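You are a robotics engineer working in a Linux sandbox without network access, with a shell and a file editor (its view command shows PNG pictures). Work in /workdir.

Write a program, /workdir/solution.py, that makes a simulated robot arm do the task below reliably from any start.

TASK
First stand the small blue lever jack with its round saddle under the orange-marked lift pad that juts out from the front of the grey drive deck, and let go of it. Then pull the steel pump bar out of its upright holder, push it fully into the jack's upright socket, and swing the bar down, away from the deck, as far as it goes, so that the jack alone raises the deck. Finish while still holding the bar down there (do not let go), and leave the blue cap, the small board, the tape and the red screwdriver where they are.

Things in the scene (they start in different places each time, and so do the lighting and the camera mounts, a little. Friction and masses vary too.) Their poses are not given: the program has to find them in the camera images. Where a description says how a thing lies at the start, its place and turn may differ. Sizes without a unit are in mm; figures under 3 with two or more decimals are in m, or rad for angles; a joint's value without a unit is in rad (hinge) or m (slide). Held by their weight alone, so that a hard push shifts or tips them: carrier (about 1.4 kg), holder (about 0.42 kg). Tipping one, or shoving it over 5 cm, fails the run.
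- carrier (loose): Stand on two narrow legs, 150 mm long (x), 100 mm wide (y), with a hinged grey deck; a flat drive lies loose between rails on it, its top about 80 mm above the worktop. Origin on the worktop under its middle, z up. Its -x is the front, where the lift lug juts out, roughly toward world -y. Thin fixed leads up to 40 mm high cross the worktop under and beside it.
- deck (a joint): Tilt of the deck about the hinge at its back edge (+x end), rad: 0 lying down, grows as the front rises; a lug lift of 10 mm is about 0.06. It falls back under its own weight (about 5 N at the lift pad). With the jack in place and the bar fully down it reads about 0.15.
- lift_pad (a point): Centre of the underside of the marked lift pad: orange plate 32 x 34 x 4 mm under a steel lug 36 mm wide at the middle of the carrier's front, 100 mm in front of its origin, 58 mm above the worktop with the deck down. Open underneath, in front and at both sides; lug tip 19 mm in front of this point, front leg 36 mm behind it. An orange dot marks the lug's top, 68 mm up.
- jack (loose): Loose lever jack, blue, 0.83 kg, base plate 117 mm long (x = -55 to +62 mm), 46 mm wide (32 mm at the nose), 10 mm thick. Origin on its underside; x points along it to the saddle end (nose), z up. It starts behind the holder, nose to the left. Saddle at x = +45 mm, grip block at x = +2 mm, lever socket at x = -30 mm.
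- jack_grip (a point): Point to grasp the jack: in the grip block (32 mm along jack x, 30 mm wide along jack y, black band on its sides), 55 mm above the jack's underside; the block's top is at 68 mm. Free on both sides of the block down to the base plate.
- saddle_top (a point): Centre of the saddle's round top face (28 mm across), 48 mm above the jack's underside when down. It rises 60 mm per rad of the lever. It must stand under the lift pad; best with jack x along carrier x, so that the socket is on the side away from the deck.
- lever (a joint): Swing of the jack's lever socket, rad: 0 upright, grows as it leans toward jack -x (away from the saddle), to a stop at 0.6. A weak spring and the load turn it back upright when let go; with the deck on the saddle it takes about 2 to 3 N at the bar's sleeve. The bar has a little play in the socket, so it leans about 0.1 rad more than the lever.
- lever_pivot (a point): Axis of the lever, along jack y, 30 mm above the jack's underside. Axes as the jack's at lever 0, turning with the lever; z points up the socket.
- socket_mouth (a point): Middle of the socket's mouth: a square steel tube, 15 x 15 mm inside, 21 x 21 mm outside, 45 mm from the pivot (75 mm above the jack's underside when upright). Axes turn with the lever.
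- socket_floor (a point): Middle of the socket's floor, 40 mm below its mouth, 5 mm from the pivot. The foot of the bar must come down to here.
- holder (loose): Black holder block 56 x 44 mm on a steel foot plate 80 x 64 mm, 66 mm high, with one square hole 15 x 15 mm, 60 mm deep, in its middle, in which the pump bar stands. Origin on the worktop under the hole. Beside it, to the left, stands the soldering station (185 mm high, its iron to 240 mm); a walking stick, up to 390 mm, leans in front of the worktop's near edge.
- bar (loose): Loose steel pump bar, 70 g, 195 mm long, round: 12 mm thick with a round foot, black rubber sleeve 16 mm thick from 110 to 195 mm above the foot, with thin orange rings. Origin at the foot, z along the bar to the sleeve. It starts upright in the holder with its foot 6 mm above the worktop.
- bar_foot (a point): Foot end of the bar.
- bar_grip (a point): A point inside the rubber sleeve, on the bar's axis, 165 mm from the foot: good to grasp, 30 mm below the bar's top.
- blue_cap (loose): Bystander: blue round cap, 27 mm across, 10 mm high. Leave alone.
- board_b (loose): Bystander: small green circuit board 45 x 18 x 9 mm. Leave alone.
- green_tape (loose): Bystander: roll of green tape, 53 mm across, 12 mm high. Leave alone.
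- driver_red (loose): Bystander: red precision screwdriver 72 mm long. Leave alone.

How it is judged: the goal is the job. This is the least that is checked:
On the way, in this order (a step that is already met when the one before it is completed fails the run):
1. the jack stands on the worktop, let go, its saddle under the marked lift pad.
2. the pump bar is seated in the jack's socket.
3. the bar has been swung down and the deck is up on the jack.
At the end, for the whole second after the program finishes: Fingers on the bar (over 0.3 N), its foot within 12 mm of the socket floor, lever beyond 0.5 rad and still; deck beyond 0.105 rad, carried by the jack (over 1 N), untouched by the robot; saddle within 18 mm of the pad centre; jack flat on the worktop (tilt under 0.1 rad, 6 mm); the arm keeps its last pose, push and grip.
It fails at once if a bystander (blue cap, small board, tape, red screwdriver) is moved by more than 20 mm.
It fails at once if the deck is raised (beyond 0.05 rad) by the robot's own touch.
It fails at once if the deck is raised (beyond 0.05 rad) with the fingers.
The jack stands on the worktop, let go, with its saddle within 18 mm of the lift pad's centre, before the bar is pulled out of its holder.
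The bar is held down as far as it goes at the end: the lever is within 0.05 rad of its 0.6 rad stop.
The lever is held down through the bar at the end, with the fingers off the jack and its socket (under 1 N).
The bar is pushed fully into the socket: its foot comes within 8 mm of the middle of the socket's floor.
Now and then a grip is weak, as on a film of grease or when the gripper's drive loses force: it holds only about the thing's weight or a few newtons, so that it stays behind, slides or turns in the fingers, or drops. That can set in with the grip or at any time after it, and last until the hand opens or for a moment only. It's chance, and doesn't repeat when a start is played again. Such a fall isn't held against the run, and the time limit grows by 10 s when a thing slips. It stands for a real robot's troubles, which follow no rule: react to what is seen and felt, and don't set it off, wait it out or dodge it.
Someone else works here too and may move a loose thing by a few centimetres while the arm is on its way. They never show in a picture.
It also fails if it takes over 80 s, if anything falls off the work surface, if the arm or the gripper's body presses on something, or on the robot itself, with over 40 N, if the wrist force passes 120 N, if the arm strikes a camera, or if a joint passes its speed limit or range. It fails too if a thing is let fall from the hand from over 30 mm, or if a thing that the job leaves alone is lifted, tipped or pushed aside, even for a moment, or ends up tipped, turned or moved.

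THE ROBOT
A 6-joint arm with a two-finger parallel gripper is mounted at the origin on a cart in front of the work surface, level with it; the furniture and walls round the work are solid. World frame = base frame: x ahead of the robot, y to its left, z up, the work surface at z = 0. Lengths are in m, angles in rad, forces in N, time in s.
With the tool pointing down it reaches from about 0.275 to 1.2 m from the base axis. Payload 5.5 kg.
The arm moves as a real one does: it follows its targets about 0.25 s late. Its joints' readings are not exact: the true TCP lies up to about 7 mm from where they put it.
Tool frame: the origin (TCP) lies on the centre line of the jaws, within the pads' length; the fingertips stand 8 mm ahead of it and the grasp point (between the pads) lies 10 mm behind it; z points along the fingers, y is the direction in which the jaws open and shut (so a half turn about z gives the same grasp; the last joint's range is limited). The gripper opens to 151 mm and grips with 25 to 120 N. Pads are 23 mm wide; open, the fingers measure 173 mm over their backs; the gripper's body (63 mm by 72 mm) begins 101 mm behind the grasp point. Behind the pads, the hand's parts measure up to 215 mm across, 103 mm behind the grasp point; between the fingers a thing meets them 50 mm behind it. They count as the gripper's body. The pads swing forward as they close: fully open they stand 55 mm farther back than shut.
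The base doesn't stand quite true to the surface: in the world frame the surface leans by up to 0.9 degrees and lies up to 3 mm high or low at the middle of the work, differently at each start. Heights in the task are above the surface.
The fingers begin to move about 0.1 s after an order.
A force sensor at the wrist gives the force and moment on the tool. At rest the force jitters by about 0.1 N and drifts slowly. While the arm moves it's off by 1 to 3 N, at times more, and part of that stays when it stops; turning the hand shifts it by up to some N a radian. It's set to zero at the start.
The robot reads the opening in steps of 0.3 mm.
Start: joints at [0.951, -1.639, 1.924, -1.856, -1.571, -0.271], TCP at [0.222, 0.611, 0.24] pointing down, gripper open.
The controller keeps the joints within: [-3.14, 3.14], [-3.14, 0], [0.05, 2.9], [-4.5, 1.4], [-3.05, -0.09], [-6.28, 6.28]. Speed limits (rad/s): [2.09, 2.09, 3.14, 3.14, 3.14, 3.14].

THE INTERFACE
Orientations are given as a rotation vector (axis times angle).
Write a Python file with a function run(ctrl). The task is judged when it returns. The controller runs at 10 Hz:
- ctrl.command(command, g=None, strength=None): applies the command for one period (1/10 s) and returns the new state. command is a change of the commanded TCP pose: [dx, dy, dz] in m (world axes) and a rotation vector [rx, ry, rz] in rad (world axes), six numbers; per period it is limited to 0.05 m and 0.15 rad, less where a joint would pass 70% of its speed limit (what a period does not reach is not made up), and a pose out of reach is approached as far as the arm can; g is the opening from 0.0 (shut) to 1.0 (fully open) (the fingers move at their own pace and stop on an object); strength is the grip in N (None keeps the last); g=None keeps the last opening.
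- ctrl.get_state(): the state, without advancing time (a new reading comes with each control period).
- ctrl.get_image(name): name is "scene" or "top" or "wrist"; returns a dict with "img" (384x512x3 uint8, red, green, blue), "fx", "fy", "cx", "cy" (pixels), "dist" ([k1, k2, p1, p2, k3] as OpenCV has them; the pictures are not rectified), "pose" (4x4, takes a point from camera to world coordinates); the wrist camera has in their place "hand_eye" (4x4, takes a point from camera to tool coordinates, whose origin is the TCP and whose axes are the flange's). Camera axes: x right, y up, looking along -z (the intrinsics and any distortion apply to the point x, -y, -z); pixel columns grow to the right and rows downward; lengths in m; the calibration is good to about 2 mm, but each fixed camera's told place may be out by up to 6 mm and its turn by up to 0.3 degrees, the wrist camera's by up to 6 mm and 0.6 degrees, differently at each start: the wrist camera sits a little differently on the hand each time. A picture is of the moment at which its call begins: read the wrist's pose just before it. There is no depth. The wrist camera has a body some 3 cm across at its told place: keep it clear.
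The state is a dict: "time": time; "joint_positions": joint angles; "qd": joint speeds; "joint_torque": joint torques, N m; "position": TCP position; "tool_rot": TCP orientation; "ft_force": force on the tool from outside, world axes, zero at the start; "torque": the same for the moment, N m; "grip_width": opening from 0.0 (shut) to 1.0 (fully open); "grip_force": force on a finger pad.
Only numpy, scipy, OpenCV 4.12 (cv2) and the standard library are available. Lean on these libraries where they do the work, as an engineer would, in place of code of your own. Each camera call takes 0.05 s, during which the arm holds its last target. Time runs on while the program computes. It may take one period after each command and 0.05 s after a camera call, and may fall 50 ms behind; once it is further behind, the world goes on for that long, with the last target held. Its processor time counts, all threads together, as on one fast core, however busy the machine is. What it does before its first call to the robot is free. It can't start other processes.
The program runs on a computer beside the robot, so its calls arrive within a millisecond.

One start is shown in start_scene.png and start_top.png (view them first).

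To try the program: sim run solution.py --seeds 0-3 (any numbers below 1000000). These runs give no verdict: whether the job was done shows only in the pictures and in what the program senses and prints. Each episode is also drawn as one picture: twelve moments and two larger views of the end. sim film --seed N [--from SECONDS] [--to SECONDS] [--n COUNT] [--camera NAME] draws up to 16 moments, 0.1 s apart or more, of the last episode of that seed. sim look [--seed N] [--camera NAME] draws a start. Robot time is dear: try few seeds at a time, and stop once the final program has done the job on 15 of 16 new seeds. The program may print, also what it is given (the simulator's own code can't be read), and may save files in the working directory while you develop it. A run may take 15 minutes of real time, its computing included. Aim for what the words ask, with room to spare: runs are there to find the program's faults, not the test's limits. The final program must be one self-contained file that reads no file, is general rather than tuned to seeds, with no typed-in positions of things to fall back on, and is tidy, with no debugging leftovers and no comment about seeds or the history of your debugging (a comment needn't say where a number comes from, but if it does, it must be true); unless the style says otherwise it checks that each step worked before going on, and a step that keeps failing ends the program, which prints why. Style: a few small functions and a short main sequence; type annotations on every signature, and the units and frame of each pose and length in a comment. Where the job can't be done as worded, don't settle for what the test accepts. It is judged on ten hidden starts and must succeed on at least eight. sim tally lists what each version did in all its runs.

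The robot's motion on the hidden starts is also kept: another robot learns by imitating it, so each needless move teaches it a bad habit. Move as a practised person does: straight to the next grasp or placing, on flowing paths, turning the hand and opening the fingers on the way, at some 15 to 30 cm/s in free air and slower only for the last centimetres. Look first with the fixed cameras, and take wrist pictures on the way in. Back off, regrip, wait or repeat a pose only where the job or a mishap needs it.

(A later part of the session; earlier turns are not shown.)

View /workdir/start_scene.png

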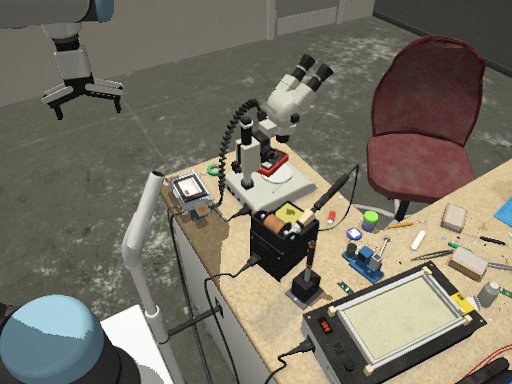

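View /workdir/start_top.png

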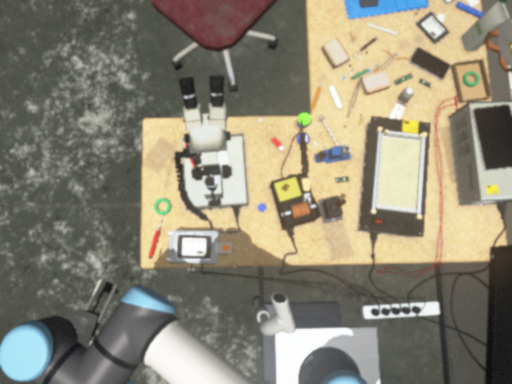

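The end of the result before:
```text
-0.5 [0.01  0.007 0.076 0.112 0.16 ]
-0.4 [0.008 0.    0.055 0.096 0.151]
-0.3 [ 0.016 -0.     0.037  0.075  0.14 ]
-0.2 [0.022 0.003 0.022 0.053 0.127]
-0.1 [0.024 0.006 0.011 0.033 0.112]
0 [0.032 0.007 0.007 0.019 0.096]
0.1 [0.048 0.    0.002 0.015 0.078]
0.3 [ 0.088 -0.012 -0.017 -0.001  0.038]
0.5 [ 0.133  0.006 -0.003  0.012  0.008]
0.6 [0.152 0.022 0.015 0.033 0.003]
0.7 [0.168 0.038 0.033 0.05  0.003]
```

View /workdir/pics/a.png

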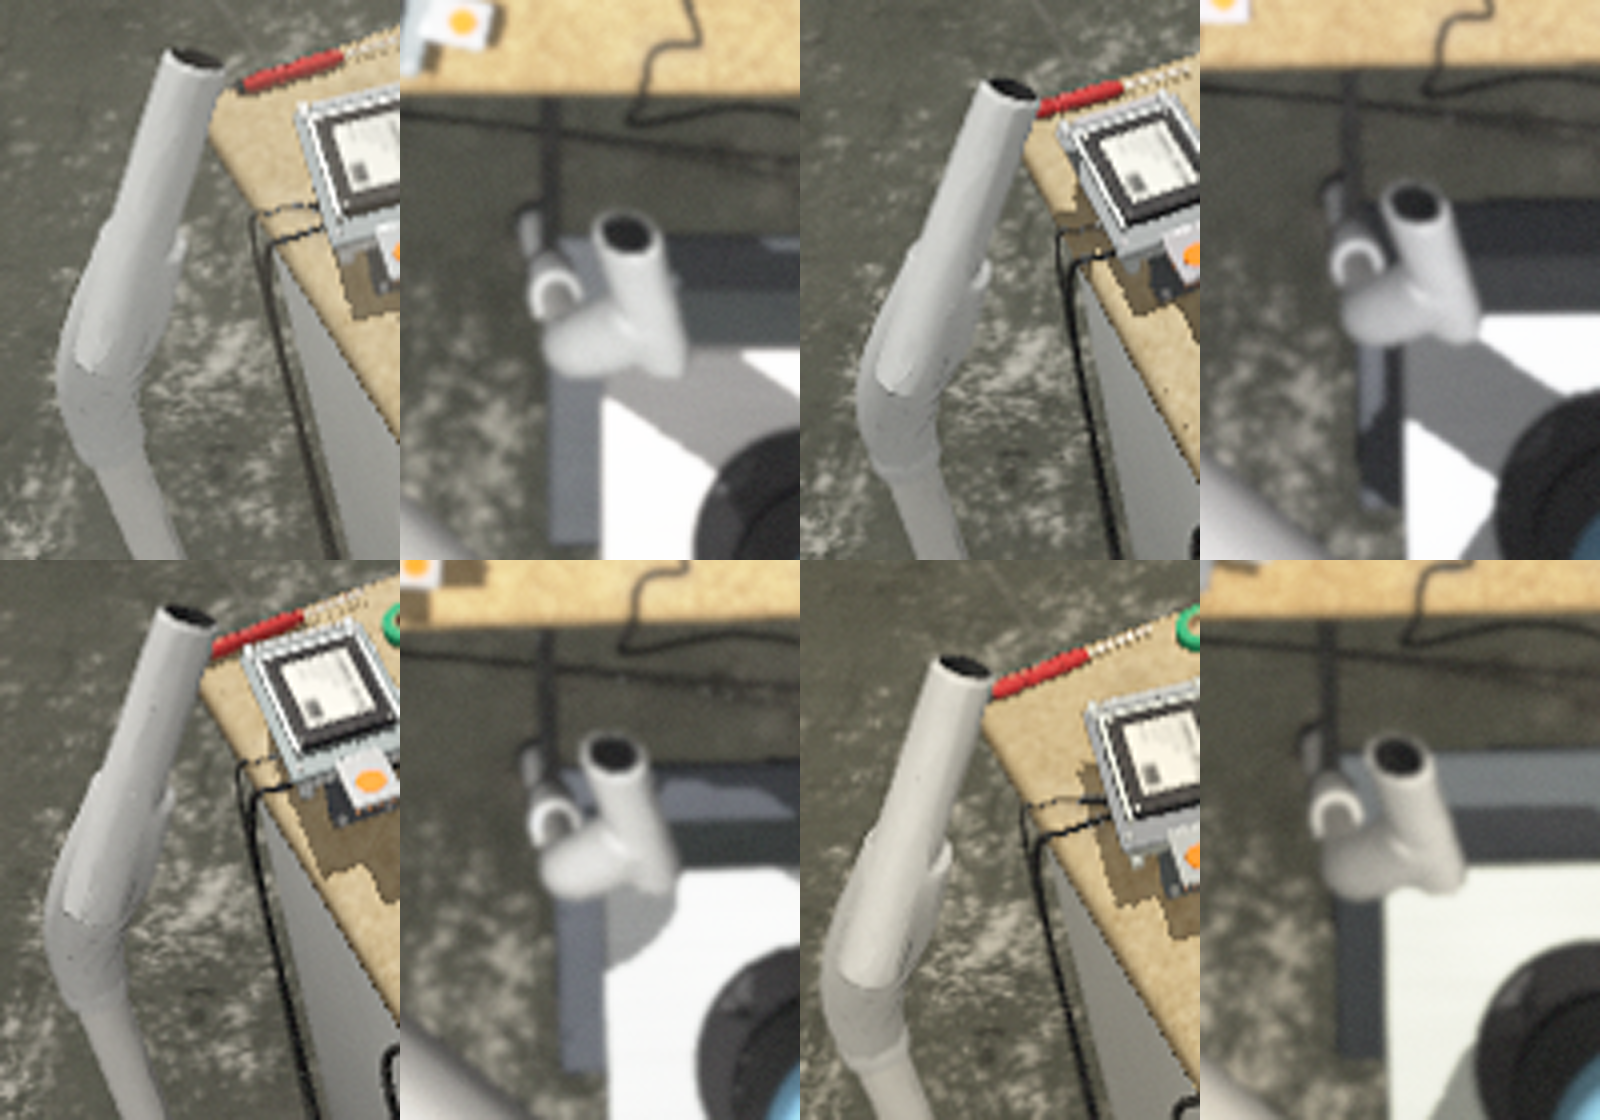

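```bash
cd /workdir; cat > explore.py <<'E'
import numpy as np, pickle
from scipy.spatial.transform import Rotation as R
from scipy.interpolate import BSpline
DOWN=R.from_euler('x',np.pi)
def rot(p): return R.from_euler('ZYX',p[3:])*DOWN
LOG=[]
class Arm:
    def __init__(s,c):
        s.c=c;s.s=c.get_state();s.t=np.r_[s.s['position'],(R.from_rotvec(s.s['tool_rot'])*DOWN.inv()).as_euler('ZYX')];s.n=0;s.tag=''
    def step(s,t,pic=True,**k):
        s.s=s.c.command(np.r_[t[:3]-s.t[:3],(rot(t)*rot(s.t).inv()).as_rotvec()],**k);s.t=np.array(t);s.n+=1
        e=dict(s=s.s,t=s.t,tag=s.tag)
        if pic and s.n%3==0:e['wrist']=s.c.get_image('wrist')
        LOG.append(e)
    def look(s):
        LOG.append(dict(s=s.s,t=s.t,tag=s.tag+'_look',**{n:s.c.get_image(n) for n in('wrist','scene','top')}))
    def wait(s,n,**k):
        for i in range(n):s.step(s.t,**k)
    def go(s,ws,v=.2,**k):
        P=np.array([s.t,*ws]);d=min(2,len(P)-1)
        C=BSpline(np.r_[[0]*d,np.linspace(0,1,len(P)-d+1),[1]*d],P,d)(np.linspace(0,1,200))
        L=np.r_[0,np.cumsum(np.linalg.norm(np.diff(C,axis=0)*[1,1,1,.2,.2,.2],axis=1))]
        n=max(2,int(L[-1]/v*10*1.3))
        for u in np.arange(1,n+1)/n:
            x=L[-1]*(.5*u+.5*(3*u*u-2*u**3));s.step(np.array([np.interp(x,L,c) for c in C.T]),**k)
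def run(c):
  a=Arm(c)
  try:
    def P(x,y,z,yaw,roll=0):return np.array([x,y,z,yaw,0,roll])
    a.tag='tojack';J=(.6606,-.036);y=1.254
    a.go([P(.40,.45,.31,y),P(.45,.05,.31,y),P(.65,-.05,.30,y),P(*J,.16,y)],.25,g=.45);a.wait(5);a.look()
    a.go([P(*J,.10,y)],.1);a.wait(5);a.look()
    a.go([P(*J,.056,y)],.08);a.wait(5);a.look()
    a.tag='close';a.wait(12,g=0,strength=80);a.look()
    a.tag='carry';y2=1.36;u=np.array([np.cos(y2),np.sin(y2)]);pad=np.array([.400,.273]);G=pad-.045*u;S=G-.045*u
    a.go([P(*J,.30,y),P(.6,-.02,.30,y),P(.41,.14,.30,y2),P(*S,.25,y2),P(*S,.12,y2)],.22);a.wait(5);a.look()
    a.go([P(*S,.06,y2)],.08);a.wait(4);a.look();a.tag='slide'
    a.go([P(*G,.06,y2)],.06);a.wait(4);a.look();a.tag='down'
    for i in range(10):
        a.step(a.t-[0,0,.001,0,0,0])
        if a.s['ft_force'][2]>-2:break
    a.wait(4);a.tag='open';a.wait(8,g=.4);a.look();a.tag='tobar'
    y3=y2-np.pi/2;B=(.4525,-.0436)
    a.go([P(*G,.2,y2)],.2);a.wait(4);a.look()
    a.go([P(*G,.27,y2),P(.44,0,.28,y3),P(*B,.25,y3)],.2);a.wait(5);a.look()
    a.go([P(*B,.165,y3)],.1);a.wait(5);a.look();a.tag='closebar';a.wait(10,g=0,strength=80);a.look()
    a.tag='pull';K=G-.032*u
    a.go([P(*B,.26,y3)],.1);a.wait(4);a.look()
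    a.go([P(.42,-.02,.29,y3),P(*K,.29,y3)],.2);a.wait(5);a.look()
    a.go([P(*K,.25,y3)],.1);a.wait(5);a.look()
  finally: pickle.dump(LOG,open('data/ex0.pkl','wb'))
E
sim run explore.py --seeds 0; python3 - <<'E'
from dev import *
np.set_printoptions(precision=4,suppress=True,linewidth=200)
L=pickle.load(open('data/ex0.pkl','rb'))
for e in L:
    s=e['s'];print(f"{s['time']:.2f}",e['tag'],e['t'][:3],s['position'],s['ft_force'].round(1),s['torque'].round(2),round(s['grip_width']*151,1),round(s['grip_force'],1))
im=[e['wrist']['img'] for e in L if 'look' in e['tag']];im+=[im[0]*0]*(-len(im)%3)
cv2.imwrite('pics/a.png',np.vstack([np.hstack(im[i:i+3]) for i in range(0,len(im),3)])[:,:,::-1])
E
```

View /workdir/pics/a.png

```text
seed 0: stopped at 26.57 s: the arm or the gripper's body pressed on something with over 40 N (arm upper on walking_stick_c1) (26.57 s)
  peaks (forces smoothed over 0.04 s; joint_speed as a share of its limit): {'wrist_N': 30.48, 'joint_speed': 0.24}
seed 0 drawn, picture: /workdir/pics/film_9_0.png
1 run
0.10 tojack [0.2294 0.6042 0.2429] [0.2224 0.6106 0.2401] [-0.6  0.4 -0. ] [ 0.07  0.08 -0.  ] 150.9 0.0
0.20 tojack [0.2375 0.5967 0.246 ] [0.2247 0.6084 0.241 ] [-1.4  1.2 -0.1] [0.08 0.1  0.01] 141.1 0.0
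0.30 tojack [0.2462 0.5883 0.2494] [0.2296 0.604  0.2429] [-1.1  0.2  0.2] [0.04 0.08 0.01] 127.1 0.0
0.45 tojack [0.2555 0.579  0.253 ] [0.239  0.5953 0.2466] [-0.1  0.3  0.3] [0.03 0.04 0.  ] 100.0 0.0
0.55 tojack [0.2653 0.5689 0.2568] [0.2458 0.5887 0.2492] [-0.6  0.8 -1.6] [0.06 0.05 0.  ] 80.7 0.0
0.65 tojack [0.2756 0.5579 0.2608] [0.2538 0.5808 0.2523] [-0.7  1.5  0. ] [ 0.05  0.04 -0.  ] 68.2 0.0
0.80 tojack [0.2863 0.5459 0.2649] [0.2665 0.5678 0.2573] [-0.8  0.7 -0.7] [ 0.03  0.01 -0.  ] 67.9 0.0
0.90 tojack [0.2973 0.5331 0.269 ] [0.2748 0.5589 0.2604] [-1.  -0.1 -0.7] [ 0.06  0.03 -0.  ] 67.9 0.0
1.00 tojack [0.3084 0.5194 0.2732] [0.2842 0.5485 0.2639] [-0.   0.8 -1. ] [0.06 0.03 0.  ] 67.9 0.0
1.15 tojack [0.3197 0.5048 0.2774] [0.2984 0.532  0.2693] [ 0.4  0.4 -0.3] [ 0.02 -0.   -0.  ] 67.9 0.0
1.25 tojack [0.3309 0.4892 0.2815] [0.3073 0.5209 0.2727] [-0.7  0.4 -0. ] [ 0.05  0.04 -0.  ] 67.9 0.0
1.35 tojack [0.342  0.4728 0.2855] [0.3173 0.5081 0.2763] [-0.9  1.4 -1.7] [0.04 0.03 0.01] 67.9 0.0
1.50 tojack [0.3529 0.4554 0.2894] [0.3319 0.488  0.2817] [ 0.2  1.5 -0.2] [ 0.04 -0.   -0.  ] 67.9 0.0
1.60 tojack [0.3635 0.4371 0.2931] [0.3409 0.4747 0.285 ] [-0.2  1.8  0.1] [ 0.08  0.02 -0.  ] 67.9 0.0
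1.70 tojack [0.3737 0.4179 0.2965] [0.3506 0.4594 0.2884] [-0.5  0.6 -0.3] [ 0.05  0.02 -0.  ] 67.9 0.0
1.85 tojack [0.3832 0.3979 0.2997] [0.3644 0.4357 0.2932] [ 0.5 -0.  -0.6] [ 0.02 -0.01  0.  ] 67.9 0.0
1.95 tojack [0.3921 0.3771 0.3025] [0.3726 0.4202 0.296 ] [ 1.3  0.8 -0.8] [ 0.08  0.01 -0.  ] 67.9 0.0
2.05 tojack [0.4002 0.3555 0.3049] [0.3811 0.4026 0.2987] [1.4 0.8 0.1] [ 0.05 -0.01  0.  ] 67.9 0.0
2.20 tojack [0.4074 0.3333 0.3068] [0.3928 0.3757 0.3024] [-1.4  0.   0.2] [ 0.03 -0.01 -0.01] 67.9 0.0
2.30 tojack [0.4137 0.3105 0.3083] [0.3993 0.3582 0.3043] [-0.3  2.   0.8] [ 0.09  0.   -0.01] 67.9 0.0
2.40 tojack [0.419  0.2871 0.3094] [0.4059 0.3386 0.3061] [-0.1  0.4 -1.1] [ 0.06 -0.01 -0.  ] 67.9 0.0
2.55 tojack [0.4231 0.2634 0.3099] [0.4142 0.309  0.3082] [-0.2  0.3 -0. ] [ 0.01 -0.02  0.  ] 67.9 0.0
2.65 tojack [0.4264 0.2395 0.31  ] [0.4185 0.2901 0.309 ] [0.4 0.5 0.1] [ 0.06 -0.02 -0.01] 67.9 0.0
2.75 tojack [0.4301 0.2155 0.31  ] [0.4224 0.2692 0.3096] [ 0.7  1.7 -1.4] [ 0.05 -0.   -0.  ] 67.9 0.0
2.90 tojack [0.4345 0.1917 0.3099] [0.4276 0.2382 0.31  ] [ 0.4 -0.5  0.4] [-0.01  0.   -0.  ] 67.9 0.0
3.00 tojack [0.4399 0.1682 0.3098] [0.4309 0.2189 0.31  ] [-1.2 -1.3  0.4] [ 0.05  0.02 -0.  ] 67.9 0.0
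3.10 tojack [0.4463 0.145  0.3096] [0.435 0.198 0.31 ] [0.6 1.7 0.5] [ 0.03  0.02 -0.  ] 67.9 0.0
3.25 tojack [0.4539 0.1223 0.3093] [0.4421 0.1675 0.3098] [-0.2 -0.2  0.5] [-0.02  0.03 -0.  ] 67.9 0.0
3.35 tojack [0.4627 0.1003 0.309 ] [0.4472 0.1489 0.3096] [-1.1 -1.2  0.1] [ 0.03  0.06 -0.  ] 67.9 0.0
3.45 tojack [0.4731 0.0792 0.3086] [0.4539 0.1291 0.3094] [-1.1  0.3  1.2] [ 0.01  0.06 -0.  ] 67.9 0.0
3.60 tojack [0.485  0.0594 0.3081] [0.4653 0.1006 0.309 ] [-1.3  0.2 -1.7] [-0.04  0.04  0.01] 67.9 0.0
3.70 tojack [0.4987 0.0411 0.3075] [0.4736 0.0837 0.3087] [-0.7 -0.3  0.3] [ 0.01  0.06 -0.  ] 67.9 0.0
3.80 tojack [0.5141 0.0249 0.3067] [0.484  0.0664 0.3083] [-0.1 -0.5  0.7] [-0.03  0.07 -0.  ] 67.9 0.0
3.95 tojack [0.5312 0.0112 0.3059] [0.5014 0.0427 0.3076] [-0.6  0.5 -0.7] [-0.06  0.04  0.  ] 67.9 0.0
4.05 tojack [0.5496 0.0002 0.305 ] [0.5136 0.0296 0.3071] [-0.5  0.1  0.2] [-0.03  0.08 -0.  ] 67.9 0.0
4.15 tojack [ 0.5682 -0.0089  0.3028] [0.5282 0.0174 0.3065] [-0.2 -1.  -0.5] [-0.04  0.06 -0.01] 67.9 0.0
4.30 tojack [ 0.586  -0.0173  0.2978] [0.5511 0.0021 0.3047] [ 0.2 -0.5  0.4] [-0.06 -0.01 -0.01] 67.9 0.0
4.40 tojack [ 0.6023 -0.0244  0.2896] [ 0.5656 -0.0061  0.3023] [-1.5  0.6  0.2] [-0.03  0.03 -0.  ] 67.9 0.0
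4.50 tojack [ 0.6166 -0.0301  0.2786] [ 0.5809 -0.0138  0.2978] [-0.1 -0.  -0.2] [-0.05 -0.01 -0.  ] 67.9 0.0
4.65 tojack [ 0.6283 -0.0342  0.2654] [ 0.6016 -0.0234  0.2873] [ 0.6 -0.3 -0.3] [-0.06 -0.04  0.01] 67.9 0.0
4.75 tojack [ 0.6375 -0.0369  0.2509] [ 0.6131 -0.0281  0.2788] [-0.6 -1.2  1. ] [-0.05 -0.03  0.01] 67.9 0.0
4.85 tojack [ 0.6445 -0.0384  0.2361] [ 0.6237 -0.032   0.2678] [ 0.2 -1.  -0.2] [-0.05 -0.04 -0.  ] 67.9 0.0
5.00 tojack [ 0.6498 -0.039   0.2214] [ 0.6361 -0.0359  0.2497] [ 0.7 -0.8 -0.1] [-0.05 -0.03  0.  ] 67.9 0.0
5.10 tojack [ 0.6536 -0.039   0.2073] [ 0.6423 -0.0374  0.2381] [-1.3  0.2 -0.9] [-0.04 -0.02  0.  ] 67.9 0.0
5.20 tojack [ 0.6564 -0.0385  0.1939] [ 0.6474 -0.0383  0.2255] [ 0.  -1.3 -0.7] [-0.03 -0.03 -0.  ] 67.9 0.0
5.35 tojack [ 0.6583 -0.0378  0.1815] [ 0.6528 -0.0386  0.2072] [0.  0.2 0.5] [-0.02 -0.02 -0.  ] 67.9 0.0
5.45 tojack [ 0.6597 -0.0369  0.1702] [ 0.6554 -0.0384  0.1965] [-0.5 -0.2  0.4] [-0.03 -0.02  0.  ] 67.9 0.0
5.55 tojack [ 0.6606 -0.036   0.16  ] [ 0.6574 -0.0379  0.1856] [-0.1  0.6  1.1] [-0.02 -0.02 -0.01] 67.9 0.0
5.70 tojack [ 0.6606 -0.036   0.16  ] [ 0.6593 -0.0368  0.1709] [-0.  -0.4 -0.5] [-0.01 -0.03  0.  ] 67.9 0.0
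5.80 tojack [ 0.6606 -0.036   0.16  ] [ 0.6598 -0.0364  0.1654] [ 0.1  0.2 -0.4] [-0.01 -0.01 -0.  ] 67.9 0.0
5.90 tojack [ 0.6606 -0.036   0.16  ] [ 0.6602 -0.0362  0.1626] [-0.  -0.4  0.1] [-0.01 -0.01  0.  ] 67.9 0.0
6.05 tojack [ 0.6606 -0.036   0.16  ] [ 0.6605 -0.036   0.1608] [-0.1  0.2 -0.1] [-0.01 -0.01 -0.  ] 67.9 0.0
6.15 tojack [ 0.6606 -0.036   0.16  ] [ 0.6606 -0.036   0.1604] [-0.1  0.3 -0.3] [-0.02 -0.02  0.  ] 67.9 0.0
6.15 tojack_look [ 0.6606 -0.036   0.16  ] [ 0.6606 -0.036   0.1604] [-0.1  0.3 -0.3] [-0.02 -0.02  0.  ] 67.9 0.0
6.40 tojack [ 0.6606 -0.036   0.1541] [ 0.6606 -0.036   0.1599] [-0.1  0.2 -0. ] [-0.   -0.01 -0.  ] 67.9 0.0
6.55 tojack [ 0.6606 -0.036   0.1455] [ 0.6607 -0.036   0.1569] [-0.8 -0.3  0.2] [-0.02 -0.    0.  ] 67.9 0.0
6.65 tojack [ 0.6606 -0.036   0.1353] [ 0.6608 -0.036   0.1527] [0.4 0.  0.4] [-0.01 -0.    0.  ] 67.9 0.0
6.75 tojack [ 0.6606 -0.036   0.1247] [ 0.6608 -0.036   0.146 ] [-0.3 -0.1  0.4] [-0.01  0.   -0.  ] 67.9 0.0
6.90 tojack [ 0.6606 -0.036   0.1145] [ 0.6607 -0.036   0.1339] [-0.7  0.2  1.6] [-0.01  0.01  0.  ] 67.9 0.0
7.00 tojack [ 0.6606 -0.036   0.1059] [ 0.6608 -0.0361  0.126 ] [-0.3  0.2  0.2] [-0.02 -0.    0.  ] 67.9 0.0
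7.10 tojack [ 0.6606 -0.036   0.1   ] [ 0.6607 -0.036   0.1177] [-0.1  0.6  0.6] [-0.01  0.   -0.  ] 67.9 0.0
7.25 tojack [ 0.6606 -0.036   0.1   ] [ 0.6606 -0.036   0.1074] [-0.2  0.5 -1.5] [-0.02 -0.02 -0.  ] 67.9 0.0
7.35 tojack [ 0.6606 -0.036   0.1   ] [ 0.6606 -0.036   0.1036] [ 0.3 -0.1 -0.1] [-0.02 -0.01  0.  ] 67.9 0.0
7.45 tojack [ 0.6606 -0.036   0.1   ] [ 0.6605 -0.036   0.1017] [-0.1  0.1 -0.4] [-0.04 -0.02  0.01] 67.9 0.0
7.60 tojack [ 0.6606 -0.036   0.1   ] [ 0.6606 -0.036   0.1006] [ 0.2  0.2 -0.3] [-0.02 -0.02  0.  ] 67.9 0.0
7.70 tojack [ 0.6606 -0.036   0.1   ] [ 0.6606 -0.036   0.1003] [ 0.2  0.3 -0.3] [-0.01 -0.02 -0.  ] 67.9 0.0
7.70 tojack_look [ 0.6606 -0.036   0.1   ] [ 0.6606 -0.036   0.1003] [ 0.2  0.3 -0.3] [-0.01 -0.02 -0.  ] 67.9 0.0
7.95 tojack [ 0.6606 -0.036   0.0956] [ 0.6606 -0.036   0.0999] [0.2 0.4 0.1] [-0.01 -0.02 -0.01] 67.9 0.0
8.10 tojack [ 0.6606 -0.036   0.0894] [ 0.6607 -0.036   0.0977] [0.3 0.5 0.5] [-0.01 -0.02  0.  ] 67.9 0.0
8.20 tojack [ 0.6606 -0.036   0.0819] [ 0.6607 -0.036   0.0946] [-0.6  0.4  0.6] [-0.02 -0.01 -0.  ] 67.9 0.0
8.30 tojack [ 0.6606 -0.036   0.0741] [ 0.6608 -0.036   0.0897] [ 0.1 -0.2  0.6] [-0.01  0.01  0.  ] 67.9 0.0
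8.45 tojack [ 0.6606 -0.036   0.0666] [ 0.6607 -0.036   0.0809] [-1.   0.1  0.4] [-0.01 -0.    0.  ] 67.9 0.0
8.55 tojack [ 0.6606 -0.036   0.0604] [ 0.6607 -0.036   0.0751] [ 0.   0.  -0.2] [ 0.   -0.01  0.  ] 67.9 0.0
8.65 tojack [ 0.6606 -0.036   0.056 ] [ 0.6607 -0.036   0.069 ] [-0.3 -1.3 -0.7] [-0.01  0.   -0.  ] 67.9 0.0
8.80 tojack [ 0.6606 -0.036   0.056 ] [ 0.6606 -0.036   0.0614] [ 0.3  0.3 -0.7] [-0.02 -0.01 -0.  ] 67.9 0.0
8.90 tojack [ 0.6606 -0.036   0.056 ] [ 0.6605 -0.036   0.0587] [-0.2 -0.1 -0.4] [-0.01  0.   -0.  ] 67.9 0.0
9.00 tojack [ 0.6606 -0.036   0.056 ] [ 0.6605 -0.036   0.0573] [-0.4 -0.3  0.2] [-0.03  0.    0.01] 67.9 0.0
9.15 tojack [ 0.6606 -0.036   0.056 ] [ 0.6606 -0.036   0.0564] [-0.4 -0.2  0. ] [-0.03  0.01  0.  ] 67.9 0.0
9.25 tojack [ 0.6606 -0.036   0.056 ] [ 0.6606 -0.036   0.0562] [-0.5 -0.1  0.2] [-0.02  0.02  0.01] 67.9 0.0
9.25 tojack_look [ 0.6606 -0.036   0.056 ] [ 0.6606 -0.036   0.0562] [-0.5 -0.1  0.2] [-0.02  0.02  0.01] 67.9 0.0
9.50 close [ 0.6606 -0.036   0.056 ] [ 0.6606 -0.036   0.056 ] [-0.5 -0.1  0.1] [-0.02  0.01 -0.01] 67.9 0.0
9.65 close [ 0.6606 -0.036   0.056 ] [ 0.6606 -0.036   0.056 ] [-0.4 -0.2  0.1] [-0.02 -0.    0.  ] 45.5 0.0
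9.75 close [ 0.6606 -0.036   0.056 ] [ 0.6612 -0.0362  0.0564] [ 0.2 -0.9 13.8] [0.09 0.84 0.04] 29.6 6.6
9.85 close [ 0.6606 -0.036   0.056 ] [ 0.6615 -0.0363  0.057 ] [-2.1  0.3 14. ] [0.16 0.85 0.  ] 26.5 80.8
10.00 close [ 0.6606 -0.036   0.056 ] [ 0.6615 -0.0363  0.0571] [-2.   0.2 13.8] [0.17 0.85 0.  ] 26.5 80.8
10.10 close [ 0.6606 -0.036   0.056 ] [ 0.6615 -0.0363  0.0571] [-2.1  0.1 13.9] [ 0.16  0.83 -0.  ] 26.5 80.8
10.20 close [ 0.6606 -0.036   0.056 ] [ 0.6615 -0.0363  0.0571] [-2.1  0.1 13.9] [ 0.16  0.83 -0.  ] 26.5 80.8
10.35 close [ 0.6606 -0.036   0.056 ] [ 0.6616 -0.0363  0.0571] [-2.   0.2 13.8] [0.17 0.83 0.01] 26.5 80.9
10.45 close [ 0.6606 -0.036   0.056 ] [ 0.6615 -0.0363  0.0571] [-2.1  0.2 13.8] [0.16 0.83 0.  ] 26.5 80.9
10.55 close [ 0.6606 -0.036   0.056 ] [ 0.6616 -0.0363  0.0571] [-2.   0.3 13.8] [0.17 0.84 0.  ] 26.5 80.9
10.70 close [ 0.6606 -0.036   0.056 ] [ 0.6615 -0.0363  0.0571] [-2.   0.2 13.8] [0.17 0.83 0.  ] 26.5 80.9
10.80 close [ 0.6606 -0.036   0.056 ] [ 0.6616 -0.0363  0.0571] [-2.1  0.2 13.8] [0.16 0.83 0.  ] 26.5 80.9
10.80 close_look [ 0.6606 -0.036   0.056 ] [ 0.6616 -0.0363  0.0571] [-2.1  0.2 13.8] [0.16 0.83 0.  ] 26.5 80.9
11.05 carry [ 0.6606 -0.036   0.0652] [ 0.6614 -0.0363  0.0572] [ 3.3 -0.9 -0.2] [-0.32 -1.12 -0.  ] 26.5 81.0
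11.20 carry [ 0.6605 -0.036   0.0755] [ 0.6597 -0.0357  0.06  ] [ -1.    0.7 -10.3] [ 0.   -0.02  0.01] 26.5 81.8
11.30 carry [ 0.6605 -0.036   0.087 ] [ 0.6597 -0.0357  0.0655] [-1.  -0.5 -9.4] [-0.01 -0.02 -0.  ] 26.5 81.8
11.40 carry [ 0.6603 -0.0359  0.0995] [ 0.6597 -0.0357  0.0735] [ -0.1  -0.2 -10. ] [ 0.   -0.04 -0.  ] 26.5 81.8
11.55 carry [ 0.6601 -0.0359  0.113 ] [ 0.6599 -0.0358  0.0879] [-0.3  0.2 -9.3] [-0.   -0.07 -0.  ] 26.5 81.8
11.65 carry [ 0.6598 -0.0358  0.1274] [ 0.6597 -0.0357  0.0976] [ 0.3 -0.1 -8.4] [ 0.   -0.03 -0.  ] 26.5 81.8
11.75 carry [ 0.6594 -0.0357  0.1428] [ 0.6595 -0.0357  0.1093] [ 0.2 -1.2 -9.2] [ 0.   -0.04 -0.  ] 26.5 81.8
11.90 carry [ 0.6589 -0.0355  0.1589] [ 0.6594 -0.0356  0.128 ] [ 0.8 -0.5 -9. ] [-0.01 -0.09 -0.  ] 26.5 81.8
12.00 carry [ 0.6581 -0.0353  0.1758] [ 0.6589 -0.0355  0.1401] [  0.2  -0.8 -10.4] [-0.   -0.04  0.  ] 26.5 81.8
12.10 carry [ 0.6571 -0.0351  0.1933] [ 0.6585 -0.0354  0.1542] [-0.1  0.2 -9.9] [ 0.   -0.04  0.  ] 26.5 81.8
12.25 carry [ 0.6558 -0.0347  0.2115] [ 0.6578 -0.0352  0.1762] [-0.1  1.4 -8.8] [ 0.   -0.07 -0.  ] 26.5 81.8
12.35 carry [ 0.654  -0.0343  0.2302] [ 0.6567 -0.0349  0.1902] [ 0.4  1.1 -9.8] [ 0.01 -0.03 -0.  ] 26.5 81.8
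12.45 carry [ 0.6516 -0.0336  0.2494] [ 0.6556 -0.0346  0.206 ] [-1.7  0.5 -8.3] [ 0.   -0.07  0.  ] 26.5 81.8
12.60 carry [ 0.6481 -0.0327  0.2689] [ 0.6535 -0.0341  0.2305] [ 0.5  1.4 -8.2] [-0.01 -0.12 -0.  ] 26.5 81.8
12.70 carry [ 0.6422 -0.0311  0.2881] [ 0.6512 -0.0335  0.2458] [-0.2 -1.2 -9.4] [-0.02 -0.13 -0.  ] 26.5 81.8
12.80 carry [ 0.6279 -0.0273  0.3   ] [ 0.6475 -0.0325  0.2625] [ 0.4  0.3 -8.7] [-0.07 -0.34 -0.  ] 26.5 81.8
12.95 carry [ 0.6091 -0.0183  0.3   ] [ 0.6369 -0.0296  0.2841] [ 1.  -1.5 -6.4] [-0.19 -0.33 -0.  ] 26.5 81.8
13.05 carry [ 0.5913 -0.0071  0.3   ] [ 0.6262 -0.0253  0.2919] [ 1.1 -1.4 -7.5] [-0.21 -0.28 -0.  ] 26.5 81.8
13.15 carry [0.5739 0.0051 0.3   ] [ 0.612  -0.0181  0.2958] [ 1.4 -1.1 -8.5] [-0.17 -0.16 -0.  ] 26.5 81.8
13.30 carry [0.5569 0.0179 0.3   ] [ 0.5899 -0.0047  0.2984] [ 1.  -0.3 -9.4] [-0.07 -0.04 -0.  ] 26.5 81.8
13.40 carry [0.5401 0.0311 0.3   ] [0.5761 0.0047 0.299 ] [ 0.6 -0.2 -9. ] [-0.11 -0.1  -0.  ] 26.5 81.8
13.50 carry [0.5235 0.0446 0.3   ] [0.5611 0.0157 0.2994] [-0.5  0.5 -9.1] [-0.07 -0.09 -0.  ] 26.5 81.8
13.65 carry [0.5071 0.0582 0.3   ] [0.5392 0.0327 0.2996] [-1.1 -0.2 -9.5] [-0.02 -0.01  0.  ] 26.5 81.8
13.75 carry [0.4909 0.0719 0.2999] [0.5257 0.0435 0.2995] [ 0.1  0.3 -8.4] [-0.08 -0.13 -0.01] 26.5 81.8
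13.85 carry [0.475  0.0856 0.2993] [0.5113 0.0555 0.2995] [-0.9  0.  -8. ] [-0.03 -0.07 -0.01] 26.5 81.8
14.00 carry [0.4593 0.0992 0.2982] [0.4902 0.0732 0.2992] [-0.5  1.  -7.2] [ 0.01 -0.06 -0.01] 26.5 81.8
14.10 carry [0.4441 0.1128 0.2963] [0.4772 0.0843 0.2986] [-0.4  0.5 -7. ] [-0.07 -0.1  -0.  ] 26.5 81.8
14.20 carry [0.4294 0.1263 0.2936] [0.4634 0.0964 0.2975] [-0.3  0.3 -8.6] [-0.04 -0.06  0.01] 26.5 81.8
14.35 carry [0.4155 0.1398 0.2894] [0.4436 0.1141 0.295 ] [ 0.1  0.4 -8.8] [ 0.02  0.   -0.  ] 26.5 81.8
14.45 carry [0.403  0.153  0.2829] [0.4318 0.125  0.2926] [-0.1  0.2 -9.1] [-0.06 -0.06  0.01] 26.5 81.8
14.55 carry [0.394  0.165  0.2718] [0.4199 0.1368 0.2885] [ 0.1  0.1 -8.4] [0.01 0.05 0.01] 26.5 81.8
14.70 carry [0.3893 0.1723 0.2559] [0.4046 0.1532 0.2788] [-0.9  0.9 -8.8] [0.14 0.16 0.01] 26.5 81.8
14.80 carry [0.3865 0.1767 0.2391] [0.3978 0.1616 0.2698] [-0.8  0.5 -6.8] [0.12 0.09 0.  ] 26.5 81.8
14.90 carry [0.3847 0.1795 0.2226] [0.3927 0.1683 0.2573] [-1.4  0.  -8.9] [ 0.14  0.07 -0.  ] 26.5 81.8
15.05 carry [0.3834 0.1814 0.2066] [0.3876 0.1751 0.2369] [-1.3 -0.4 -7.8] [0.1  0.07 0.  ] 26.5 81.8
15.15 carry [0.3826 0.1828 0.1914] [0.3857 0.178  0.2242] [-1.5  1.2 -8.5] [0.06 0.   0.  ] 26.5 81.8
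15.25 carry [0.382  0.1837 0.177 ] [0.3842 0.1801 0.2103] [ 0.   0.9 -8.9] [ 0.06 -0.02 -0.01] 26.5 81.8
15.40 carry [0.3816 0.1843 0.1635] [0.3826 0.1823 0.1904] [-0.3 -0.  -8.4] [ 0.05  0.02 -0.  ] 26.5 81.8
15.50 carry [0.3814 0.1846 0.151 ] [0.3821 0.1832 0.1789] [-0.2 -0.2 -7.7] [ 0.03 -0.02 -0.  ] 26.5 81.8
15.60 carry [0.3813 0.1849 0.1395] [0.3817 0.1838 0.167 ] [ 0.7 -0.4 -8.5] [ 0.04 -0.03  0.  ] 26.5 81.8
15.75 carry [0.3812 0.185  0.1292] [0.381  0.1844 0.1505] [ 0.7 -0.1 -9. ] [0.03 0.   0.  ] 26.5 81.8
15.85 carry [0.3812 0.185  0.12  ] [0.3809 0.1847 0.1412] [-0.2  0.3 -8.8] [ 0.03 -0.02 -0.  ] 26.5 81.8
15.95 carry [0.3812 0.185  0.12  ] [0.3808 0.1848 0.1323] [-0.1  0.8 -9.9] [ 0.03 -0.03 -0.  ] 26.5 81.8
16.10 carry [0.3812 0.185  0.12  ] [0.3804 0.1849 0.1239] [ 0.1  0.3 -9.3] [ 0.04 -0.03 -0.01] 26.5 81.8
16.20 carry [0.3812 0.185  0.12  ] [0.3804 0.185  0.1215] [-0.2 -0.1 -9.4] [ 0.02 -0.04 -0.  ] 26.5 81.8
16.30 carry [0.3812 0.185  0.12  ] [0.3804 0.185  0.1203] [-0.2 -0.  -8.8] [ 0.03 -0.03  0.  ] 26.5 81.8
16.45 carry [0.3812 0.185  0.12  ] [0.3804 0.185  0.1196] [-0.6  0.1 -8.7] [ 0.03 -0.03  0.  ] 26.5 81.8
16.45 carry_look [0.3812 0.185  0.12  ] [0.3804 0.185  0.1196] [-0.6  0.1 -8.7] [ 0.03 -0.03  0.  ] 26.5 81.8
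16.70 carry [0.3812 0.185  0.1156] [0.3805 0.185  0.1192] [-0.5  0.5 -8.3] [ 0.02 -0.03 -0.  ] 26.5 81.8
16.80 carry [0.3812 0.185  0.1095] [0.3805 0.185  0.1177] [-0.   0.4 -8.3] [ 0.03 -0.04 -0.  ] 26.5 81.8
16.95 carry [0.3812 0.185  0.1022] [0.3805 0.185  0.1129] [-0.1 -0.6 -8.7] [ 0.01 -0.01  0.  ] 26.5 81.8
17.05 carry [0.3812 0.185  0.0942] [0.3806 0.185  0.1085] [ 0.2 -0.2 -7.5] [ 0.04 -0.03  0.  ] 26.5 81.8
17.15 carry [0.3812 0.185  0.0858] [0.3806 0.185  0.1025] [-0.6  0.8 -7.7] [ 0.02 -0.02  0.  ] 26.5 81.8
17.30 carry [0.3812 0.185  0.0778] [0.3805 0.185  0.0926] [-1.   0.4 -8.8] [ 0.02 -0.01 -0.01] 26.5 81.8
17.40 carry [0.3812 0.185  0.0705] [0.3806 0.185  0.0862] [-0.7 -0.  -8.9] [ 0.02 -0.04  0.  ] 26.5 81.8
17.50 carry [0.3812 0.185  0.0644] [0.3805 0.185  0.0794] [-0.3  0.2 -9.1] [-0.   -0.04  0.01] 26.5 81.8
17.65 carry [0.3812 0.185  0.06  ] [0.3804 0.185  0.0702] [-0.3  0.7 -9.9] [ 0.01 -0.01  0.  ] 26.5 81.8
17.75 carry [0.3812 0.185  0.06  ] [0.3804 0.185  0.0656] [-0.7  0.5 -9.3] [ 0.04 -0.02 -0.  ] 26.5 81.8
17.85 carry [0.3812 0.185  0.06  ] [0.3809 0.1853 0.063 ] [ 0.8  7.9 -2.2] [ 1.93 -0.08 -0.04] 26.5 82.5
18.00 carry [0.3812 0.185  0.06  ] [0.3811 0.1857 0.0611] [ 1.5 10.2 -1.9] [ 3.91 -0.67 -0.12] 26.5 82.7
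18.10 carry [0.3812 0.185  0.06  ] [0.3812 0.1858 0.0606] [ 1.9 10.7 -1.1] [ 4.28 -0.69 -0.16] 26.5 82.7
18.10 carry_look [0.3812 0.185  0.06  ] [0.3812 0.1858 0.0606] [ 1.9 10.7 -1.1] [ 4.28 -0.69 -0.16] 26.5 82.7
18.35 slide [0.3819 0.1882 0.06  ] [0.3814 0.1859 0.0602] [ 1.9 10.1 -1. ] [ 4.07 -0.63 -0.16] 26.5 82.8
18.50 slide [0.3828 0.1927 0.06  ] [0.3813 0.187  0.0598] [ 0.6  1.4 -7.4] [ 0.69 -0.37 -0.  ] 26.5 81.9
18.60 slide [0.384 0.198 0.06 ] [0.3813 0.1889 0.0594] [-0.9  0.1 -8.7] [-0.08  0.03  0.  ] 26.5 81.8
18.70 slide [0.3852 0.2039 0.06  ] [0.382  0.1924 0.0594] [-0.1 -0.3 -9. ] [-0.05 -0.02  0.  ] 26.5 81.7
18.85 slide [0.3865 0.21   0.06  ] [0.3834 0.1989 0.0594] [-0.5  0.4 -9.1] [-0.02 -0.03  0.  ] 26.5 81.7
18.95 slide [0.3878 0.216  0.06  ] [0.3844 0.2033 0.0594] [ 0.1  0.2 -9.3] [-0.03 -0.03 -0.01] 26.5 81.7
19.05 slide [0.3889 0.2213 0.06  ] [0.3855 0.2084 0.0594] [-0.1 -0.5 -8.8] [ 0.   -0.05 -0.  ] 26.5 81.7
19.20 slide [0.3899 0.2258 0.06  ] [0.387  0.2158 0.0594] [-0.9  0.4 -8.3] [ 0.07 -0.03 -0.  ] 26.5 81.7
19.30 slide [0.3906 0.229  0.06  ] [0.388  0.2199 0.0594] [-1.   0.3 -8.9] [ 0.06 -0.03  0.  ] 26.5 81.7
19.40 slide [0.3906 0.229  0.06  ] [0.3887 0.2237 0.0594] [-0.4  0.  -9.8] [ 0.11 -0.05  0.  ] 26.5 81.7
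19.55 slide [0.3906 0.229  0.06  ] [0.3894 0.227  0.0594] [ 0.1  0.5 -9.1] [ 0.1  -0.05 -0.  ] 26.5 81.7
19.65 slide [0.3906 0.229  0.06  ] [0.3896 0.228  0.0594] [ 0.1  0.8 -8.5] [ 0.09 -0.04 -0.01] 26.5 81.7
19.75 slide [0.3906 0.229  0.06  ] [0.3897 0.2285 0.0593] [-0.2  0.4 -8.5] [ 0.05 -0.04  0.  ] 26.5 81.7
19.75 slide_look [0.3906 0.229  0.06  ] [0.3897 0.2285 0.0593] [-0.2  0.4 -8.5] [ 0.05 -0.04  0.  ] 26.5 81.7
20.05 down [0.3906 0.229  0.059 ] [0.3898 0.2289 0.0593] [-0.2  0.3 -8.6] [ 0.04 -0.04 -0.  ] 26.5 81.7
20.15 down [0.3906 0.229  0.058 ] [0.3898 0.2289 0.059 ] [ 0.1  0.2 -8.2] [ 0.03 -0.04  0.  ] 26.5 81.7
20.25 down [0.3906 0.229  0.057 ] [0.3902 0.2289 0.0587] [-2.9 -0.3  3.4] [-0.11  0.96  0.  ] 26.5 83.4
20.40 down [0.3906 0.229  0.057 ] [0.3912 0.2291 0.0586] [-6.5 -1.3 20.1] [-0.41  2.57 -0.01] 26.5 85.7
20.50 down [0.3906 0.229  0.057 ] [0.3916 0.2292 0.0585] [-7.2 -1.7 24.9] [-0.51  3.05 -0.01] 26.5 86.4
20.60 down [0.3906 0.229  0.057 ] [0.3918 0.2292 0.0585] [-7.5 -1.7 27.4] [-0.56  3.3  -0.01] 26.5 86.7
20.75 down [0.3906 0.229  0.057 ] [0.3919 0.2292 0.0585] [-8.  -1.8 28.9] [-0.59  3.45 -0.01] 26.5 86.9
20.85 open [0.3906 0.229  0.057 ] [0.392  0.2292 0.0585] [-8.1 -1.8 29.4] [-0.59  3.5  -0.02] 26.5 87.0
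20.95 open [0.3906 0.229  0.057 ] [0.3907 0.229  0.0572] [-0.6  0.1 -0.5] [-0.01  0.02 -0.01] 40.8 0.0
21.10 open [0.3906 0.229  0.057 ] [0.3906 0.229  0.057 ] [-0.3  0.3 -0.2] [-0.01 -0.01 -0.  ] 60.3 0.0
21.20 open [0.3906 0.229  0.057 ] [0.3906 0.229  0.057 ] [-0.2  0.3 -0.3] [-0.01 -0.01 -0.01] 60.3 0.0
21.30 open [0.3906 0.229  0.057 ] [0.3906 0.229  0.057 ] [-0.2  0.4 -0.3] [-0.01 -0.01  0.01] 60.3 0.0
21.45 open [0.3906 0.229  0.057 ] [0.3906 0.229  0.057 ] [-0.1  0.2 -0.2] [-0.  0. -0.] 60.3 0.0
21.55 open [0.3906 0.229  0.057 ] [0.3906 0.229  0.057 ] [-0.4  0.4 -0.3] [-0.   -0.01 -0.01] 60.3 0.0
21.65 open [0.3906 0.229  0.057 ] [0.3906 0.229  0.057 ] [-0.2  0.4 -0.3] [-0.   -0.01 -0.  ] 60.3 0.0
21.65 open_look [0.3906 0.229  0.057 ] [0.3906 0.229  0.057 ] [-0.2  0.4 -0.3] [-0.   -0.01 -0.  ] 60.3 0.0
21.95 tobar [0.3906 0.229  0.0674] [0.3905 0.229  0.0573] [-0.2  0.5 -0.8] [ 0.  0. -0.] 60.3 0.0
22.05 tobar [0.3906 0.229  0.0819] [0.3904 0.229  0.0607] [-0.6  0.2 -0.9] [ 0.    0.01 -0.01] 60.3 0.0
22.15 tobar [0.3906 0.229  0.0994] [0.3905 0.229  0.0685] [-0.1  0.3 -1.8] [-0.   -0.01 -0.  ] 60.3 0.0
22.30 tobar [0.3906 0.229  0.1186] [0.3909 0.2291 0.0856] [ 0.4  1.  -0.7] [-0.01 -0.02  0.  ] 60.3 0.0
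22.40 tobar [0.3906 0.229  0.1384] [0.391  0.2291 0.0987] [-0.8  0.9 -0.9] [ 0.01  0.01 -0.  ] 60.3 0.0
22.50 tobar [0.3906 0.229  0.1576] [0.3912 0.2291 0.1145] [-0.8  0.   0.1] [-0.01 -0.01 -0.  ] 60.3 0.0
22.65 tobar [0.3906 0.229  0.1751] [0.3915 0.2291 0.1392] [-1.3  0.1  0.3] [-0.01 -0.01 -0.  ] 60.3 0.0
22.75 tobar [0.3906 0.229  0.1896] [0.3913 0.2291 0.154 ] [-0.7  0.6  0.5] [-0. -0.  0.] 60.3 0.0
22.85 tobar [0.3906 0.229  0.2   ] [0.3913 0.2291 0.1688] [ 0.6  0.7 -0.5] [-0.01  0.01 -0.  ] 60.3 0.0
23.00 tobar [0.3906 0.229  0.2   ] [0.3913 0.2291 0.187 ] [-1.3 -0.1  1. ] [-0.02 -0.    0.01] 60.3 0.0
23.10 tobar [0.3906 0.229  0.2   ] [0.3911 0.2291 0.1936] [-0.7  0.5  0.6] [-0.02 -0.   -0.  ] 60.3 0.0
23.20 tobar [0.3906 0.229  0.2   ] [0.3909 0.2291 0.1969] [-1.2  0.6 -0. ] [0.   0.01 0.  ] 60.3 0.0
23.35 tobar [0.3906 0.229  0.2   ] [0.3907 0.229  0.199 ] [-0.2  0.5 -0.2] [ 0. -0. -0.] 60.3 0.0
23.35 tobar_look [0.3906 0.229  0.2   ] [0.3907 0.229  0.199 ] [-0.2  0.5 -0.2] [ 0. -0. -0.] 60.3 0.0
23.60 tobar [0.3907 0.2285 0.2087] [0.3905 0.229  0.2001] [ 0.   0.3 -0.8] [-0.01 -0.    0.  ] 60.3 0.0
23.70 tobar [0.3911 0.2267 0.2185] [0.3905 0.2288 0.2029] [-1.5  0.3 -0.5] [ 0.01  0.02 -0.  ] 60.3 0.0
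23.85 tobar [0.3919 0.2231 0.2284] [0.3909 0.2277 0.2114] [ 0.3  0.9 -0.2] [ 0.02 -0.01  0.  ] 60.3 0.0
23.95 tobar [0.393  0.2177 0.2375] [0.3913 0.2259 0.2181] [ 0.9  0.2 -0.8] [ 0.05  0.01 -0.  ] 60.3 0.0
24.05 tobar [0.3945 0.2109 0.2454] [0.3921 0.2228 0.226 ] [-1.   1.5 -0.9] [ 0.04 -0.01 -0.  ] 60.3 0.0
24.20 tobar [0.3962 0.2028 0.2521] [0.3936 0.2162 0.2373] [-0.2  0.4  0.2] [ 0.03 -0.    0.  ] 60.3 0.0
24.30 tobar [0.3982 0.1939 0.2576] [0.3947 0.2108 0.2435] [ 0.2  0.5 -0.5] [0.03 0.01 0.  ] 60.3 0.0
24.40 tobar [0.4002 0.1843 0.2621] [0.3962 0.2041 0.2494] [-0.6  0.6 -0.2] [0.03 0.01 0.  ] 60.3 0.0
24.55 tobar [0.4024 0.1741 0.2658] [0.3987 0.1928 0.2569] [0.  0.4 0.6] [ 0.03  0.   -0.01] 60.3 0.0
24.65 tobar [0.4047 0.1635 0.2687] [0.4003 0.1852 0.2607] [-1.2  0.8  0.1] [0.03 0.02 0.  ] 60.3 0.0
24.75 tobar [0.4071 0.1525 0.271 ] [0.4022 0.1764 0.2642] [-1.3 -0.1 -0.7] [ 0.03  0.01 -0.  ] 60.3 0.0
24.90 tobar [0.4095 0.1413 0.2727] [0.4052 0.1627 0.2682] [-0.5  0.8 -0.2] [ 0. -0. -0.] 60.3 0.0
25.00 tobar [0.412  0.1298 0.274 ] [0.4071 0.1539 0.2702] [-0.9 -0.5 -0.5] [ 0.02 -0.01 -0.  ] 60.3 0.0
25.10 tobar [0.4145 0.1183 0.2748] [0.4092 0.144  0.2718] [-0.4  0.8 -0.6] [ 0.01  0.   -0.  ] 60.3 0.0
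25.25 tobar [0.417  0.1066 0.2753] [0.4124 0.1292 0.2736] [ 1.3 -2.   0.6] [-0.02 -0.02 -0.  ] 60.3 0.0
25.35 tobar [0.4196 0.0949 0.2756] [0.4144 0.1199 0.2744] [-1.7 -0.1  0.2] [ 0.02 -0.01 -0.01] 60.3 0.0
25.45 tobar [0.4221 0.0831 0.2757] [0.4167 0.1097 0.275 ] [-0.3  0.3 -0.6] [ 0.01 -0.01 -0.  ] 60.3 0.0
25.60 tobar [0.4248 0.0712 0.2756] [0.42   0.0944 0.2755] [ 1.1 -1.2 -0.9] [-0.01 -0.01 -0.  ] 60.3 0.0
25.70 tobar [0.4274 0.0594 0.2752] [0.4221 0.0848 0.2755] [-1.1 -0.4  0.6] [ 0.01 -0.01 -0.01] 60.3 0.0
25.80 tobar [0.4301 0.0476 0.2746] [0.4244 0.0744 0.2754] [-0.7 -0.2 -0.8] [ 0. -0. -0.] 60.3 0.0
25.95 tobar [0.4327 0.036  0.2736] [0.4278 0.059  0.275 ] [ 0.8 -0.1  0.8] [-0.04 -0.02 -0.  ] 60.3 0.0
26.05 tobar [0.4354 0.0245 0.2722] [0.43   0.0495 0.2745] [-0.7 -1.   0.1] [-0.01 -0.01  0.  ] 60.3 0.0
26.15 tobar [0.438  0.0133 0.2705] [0.4323 0.0393 0.2736] [ 1.  -1.  -0.5] [-0.02 -0.01  0.  ] 60.3 0.0
26.30 tobar [0.4406 0.0023 0.2683] [0.4358 0.0243 0.2719] [ 0.5  0.1 -0.8] [-0.04 -0.02 -0.  ] 60.3 0.0
26.40 tobar [ 0.4432 -0.0083  0.2657] [0.4379 0.0152 0.2705] [ 1.1 -1.6  0.2] [-0.01  0.01 -0.  ] 60.3 0.0
26.50 tobar [ 0.4458 -0.0184  0.2624] [0.4402 0.0056 0.2686] [0.  0.2 0.6] [-0.02 -0.01  0.01] 60.3 0.0
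```

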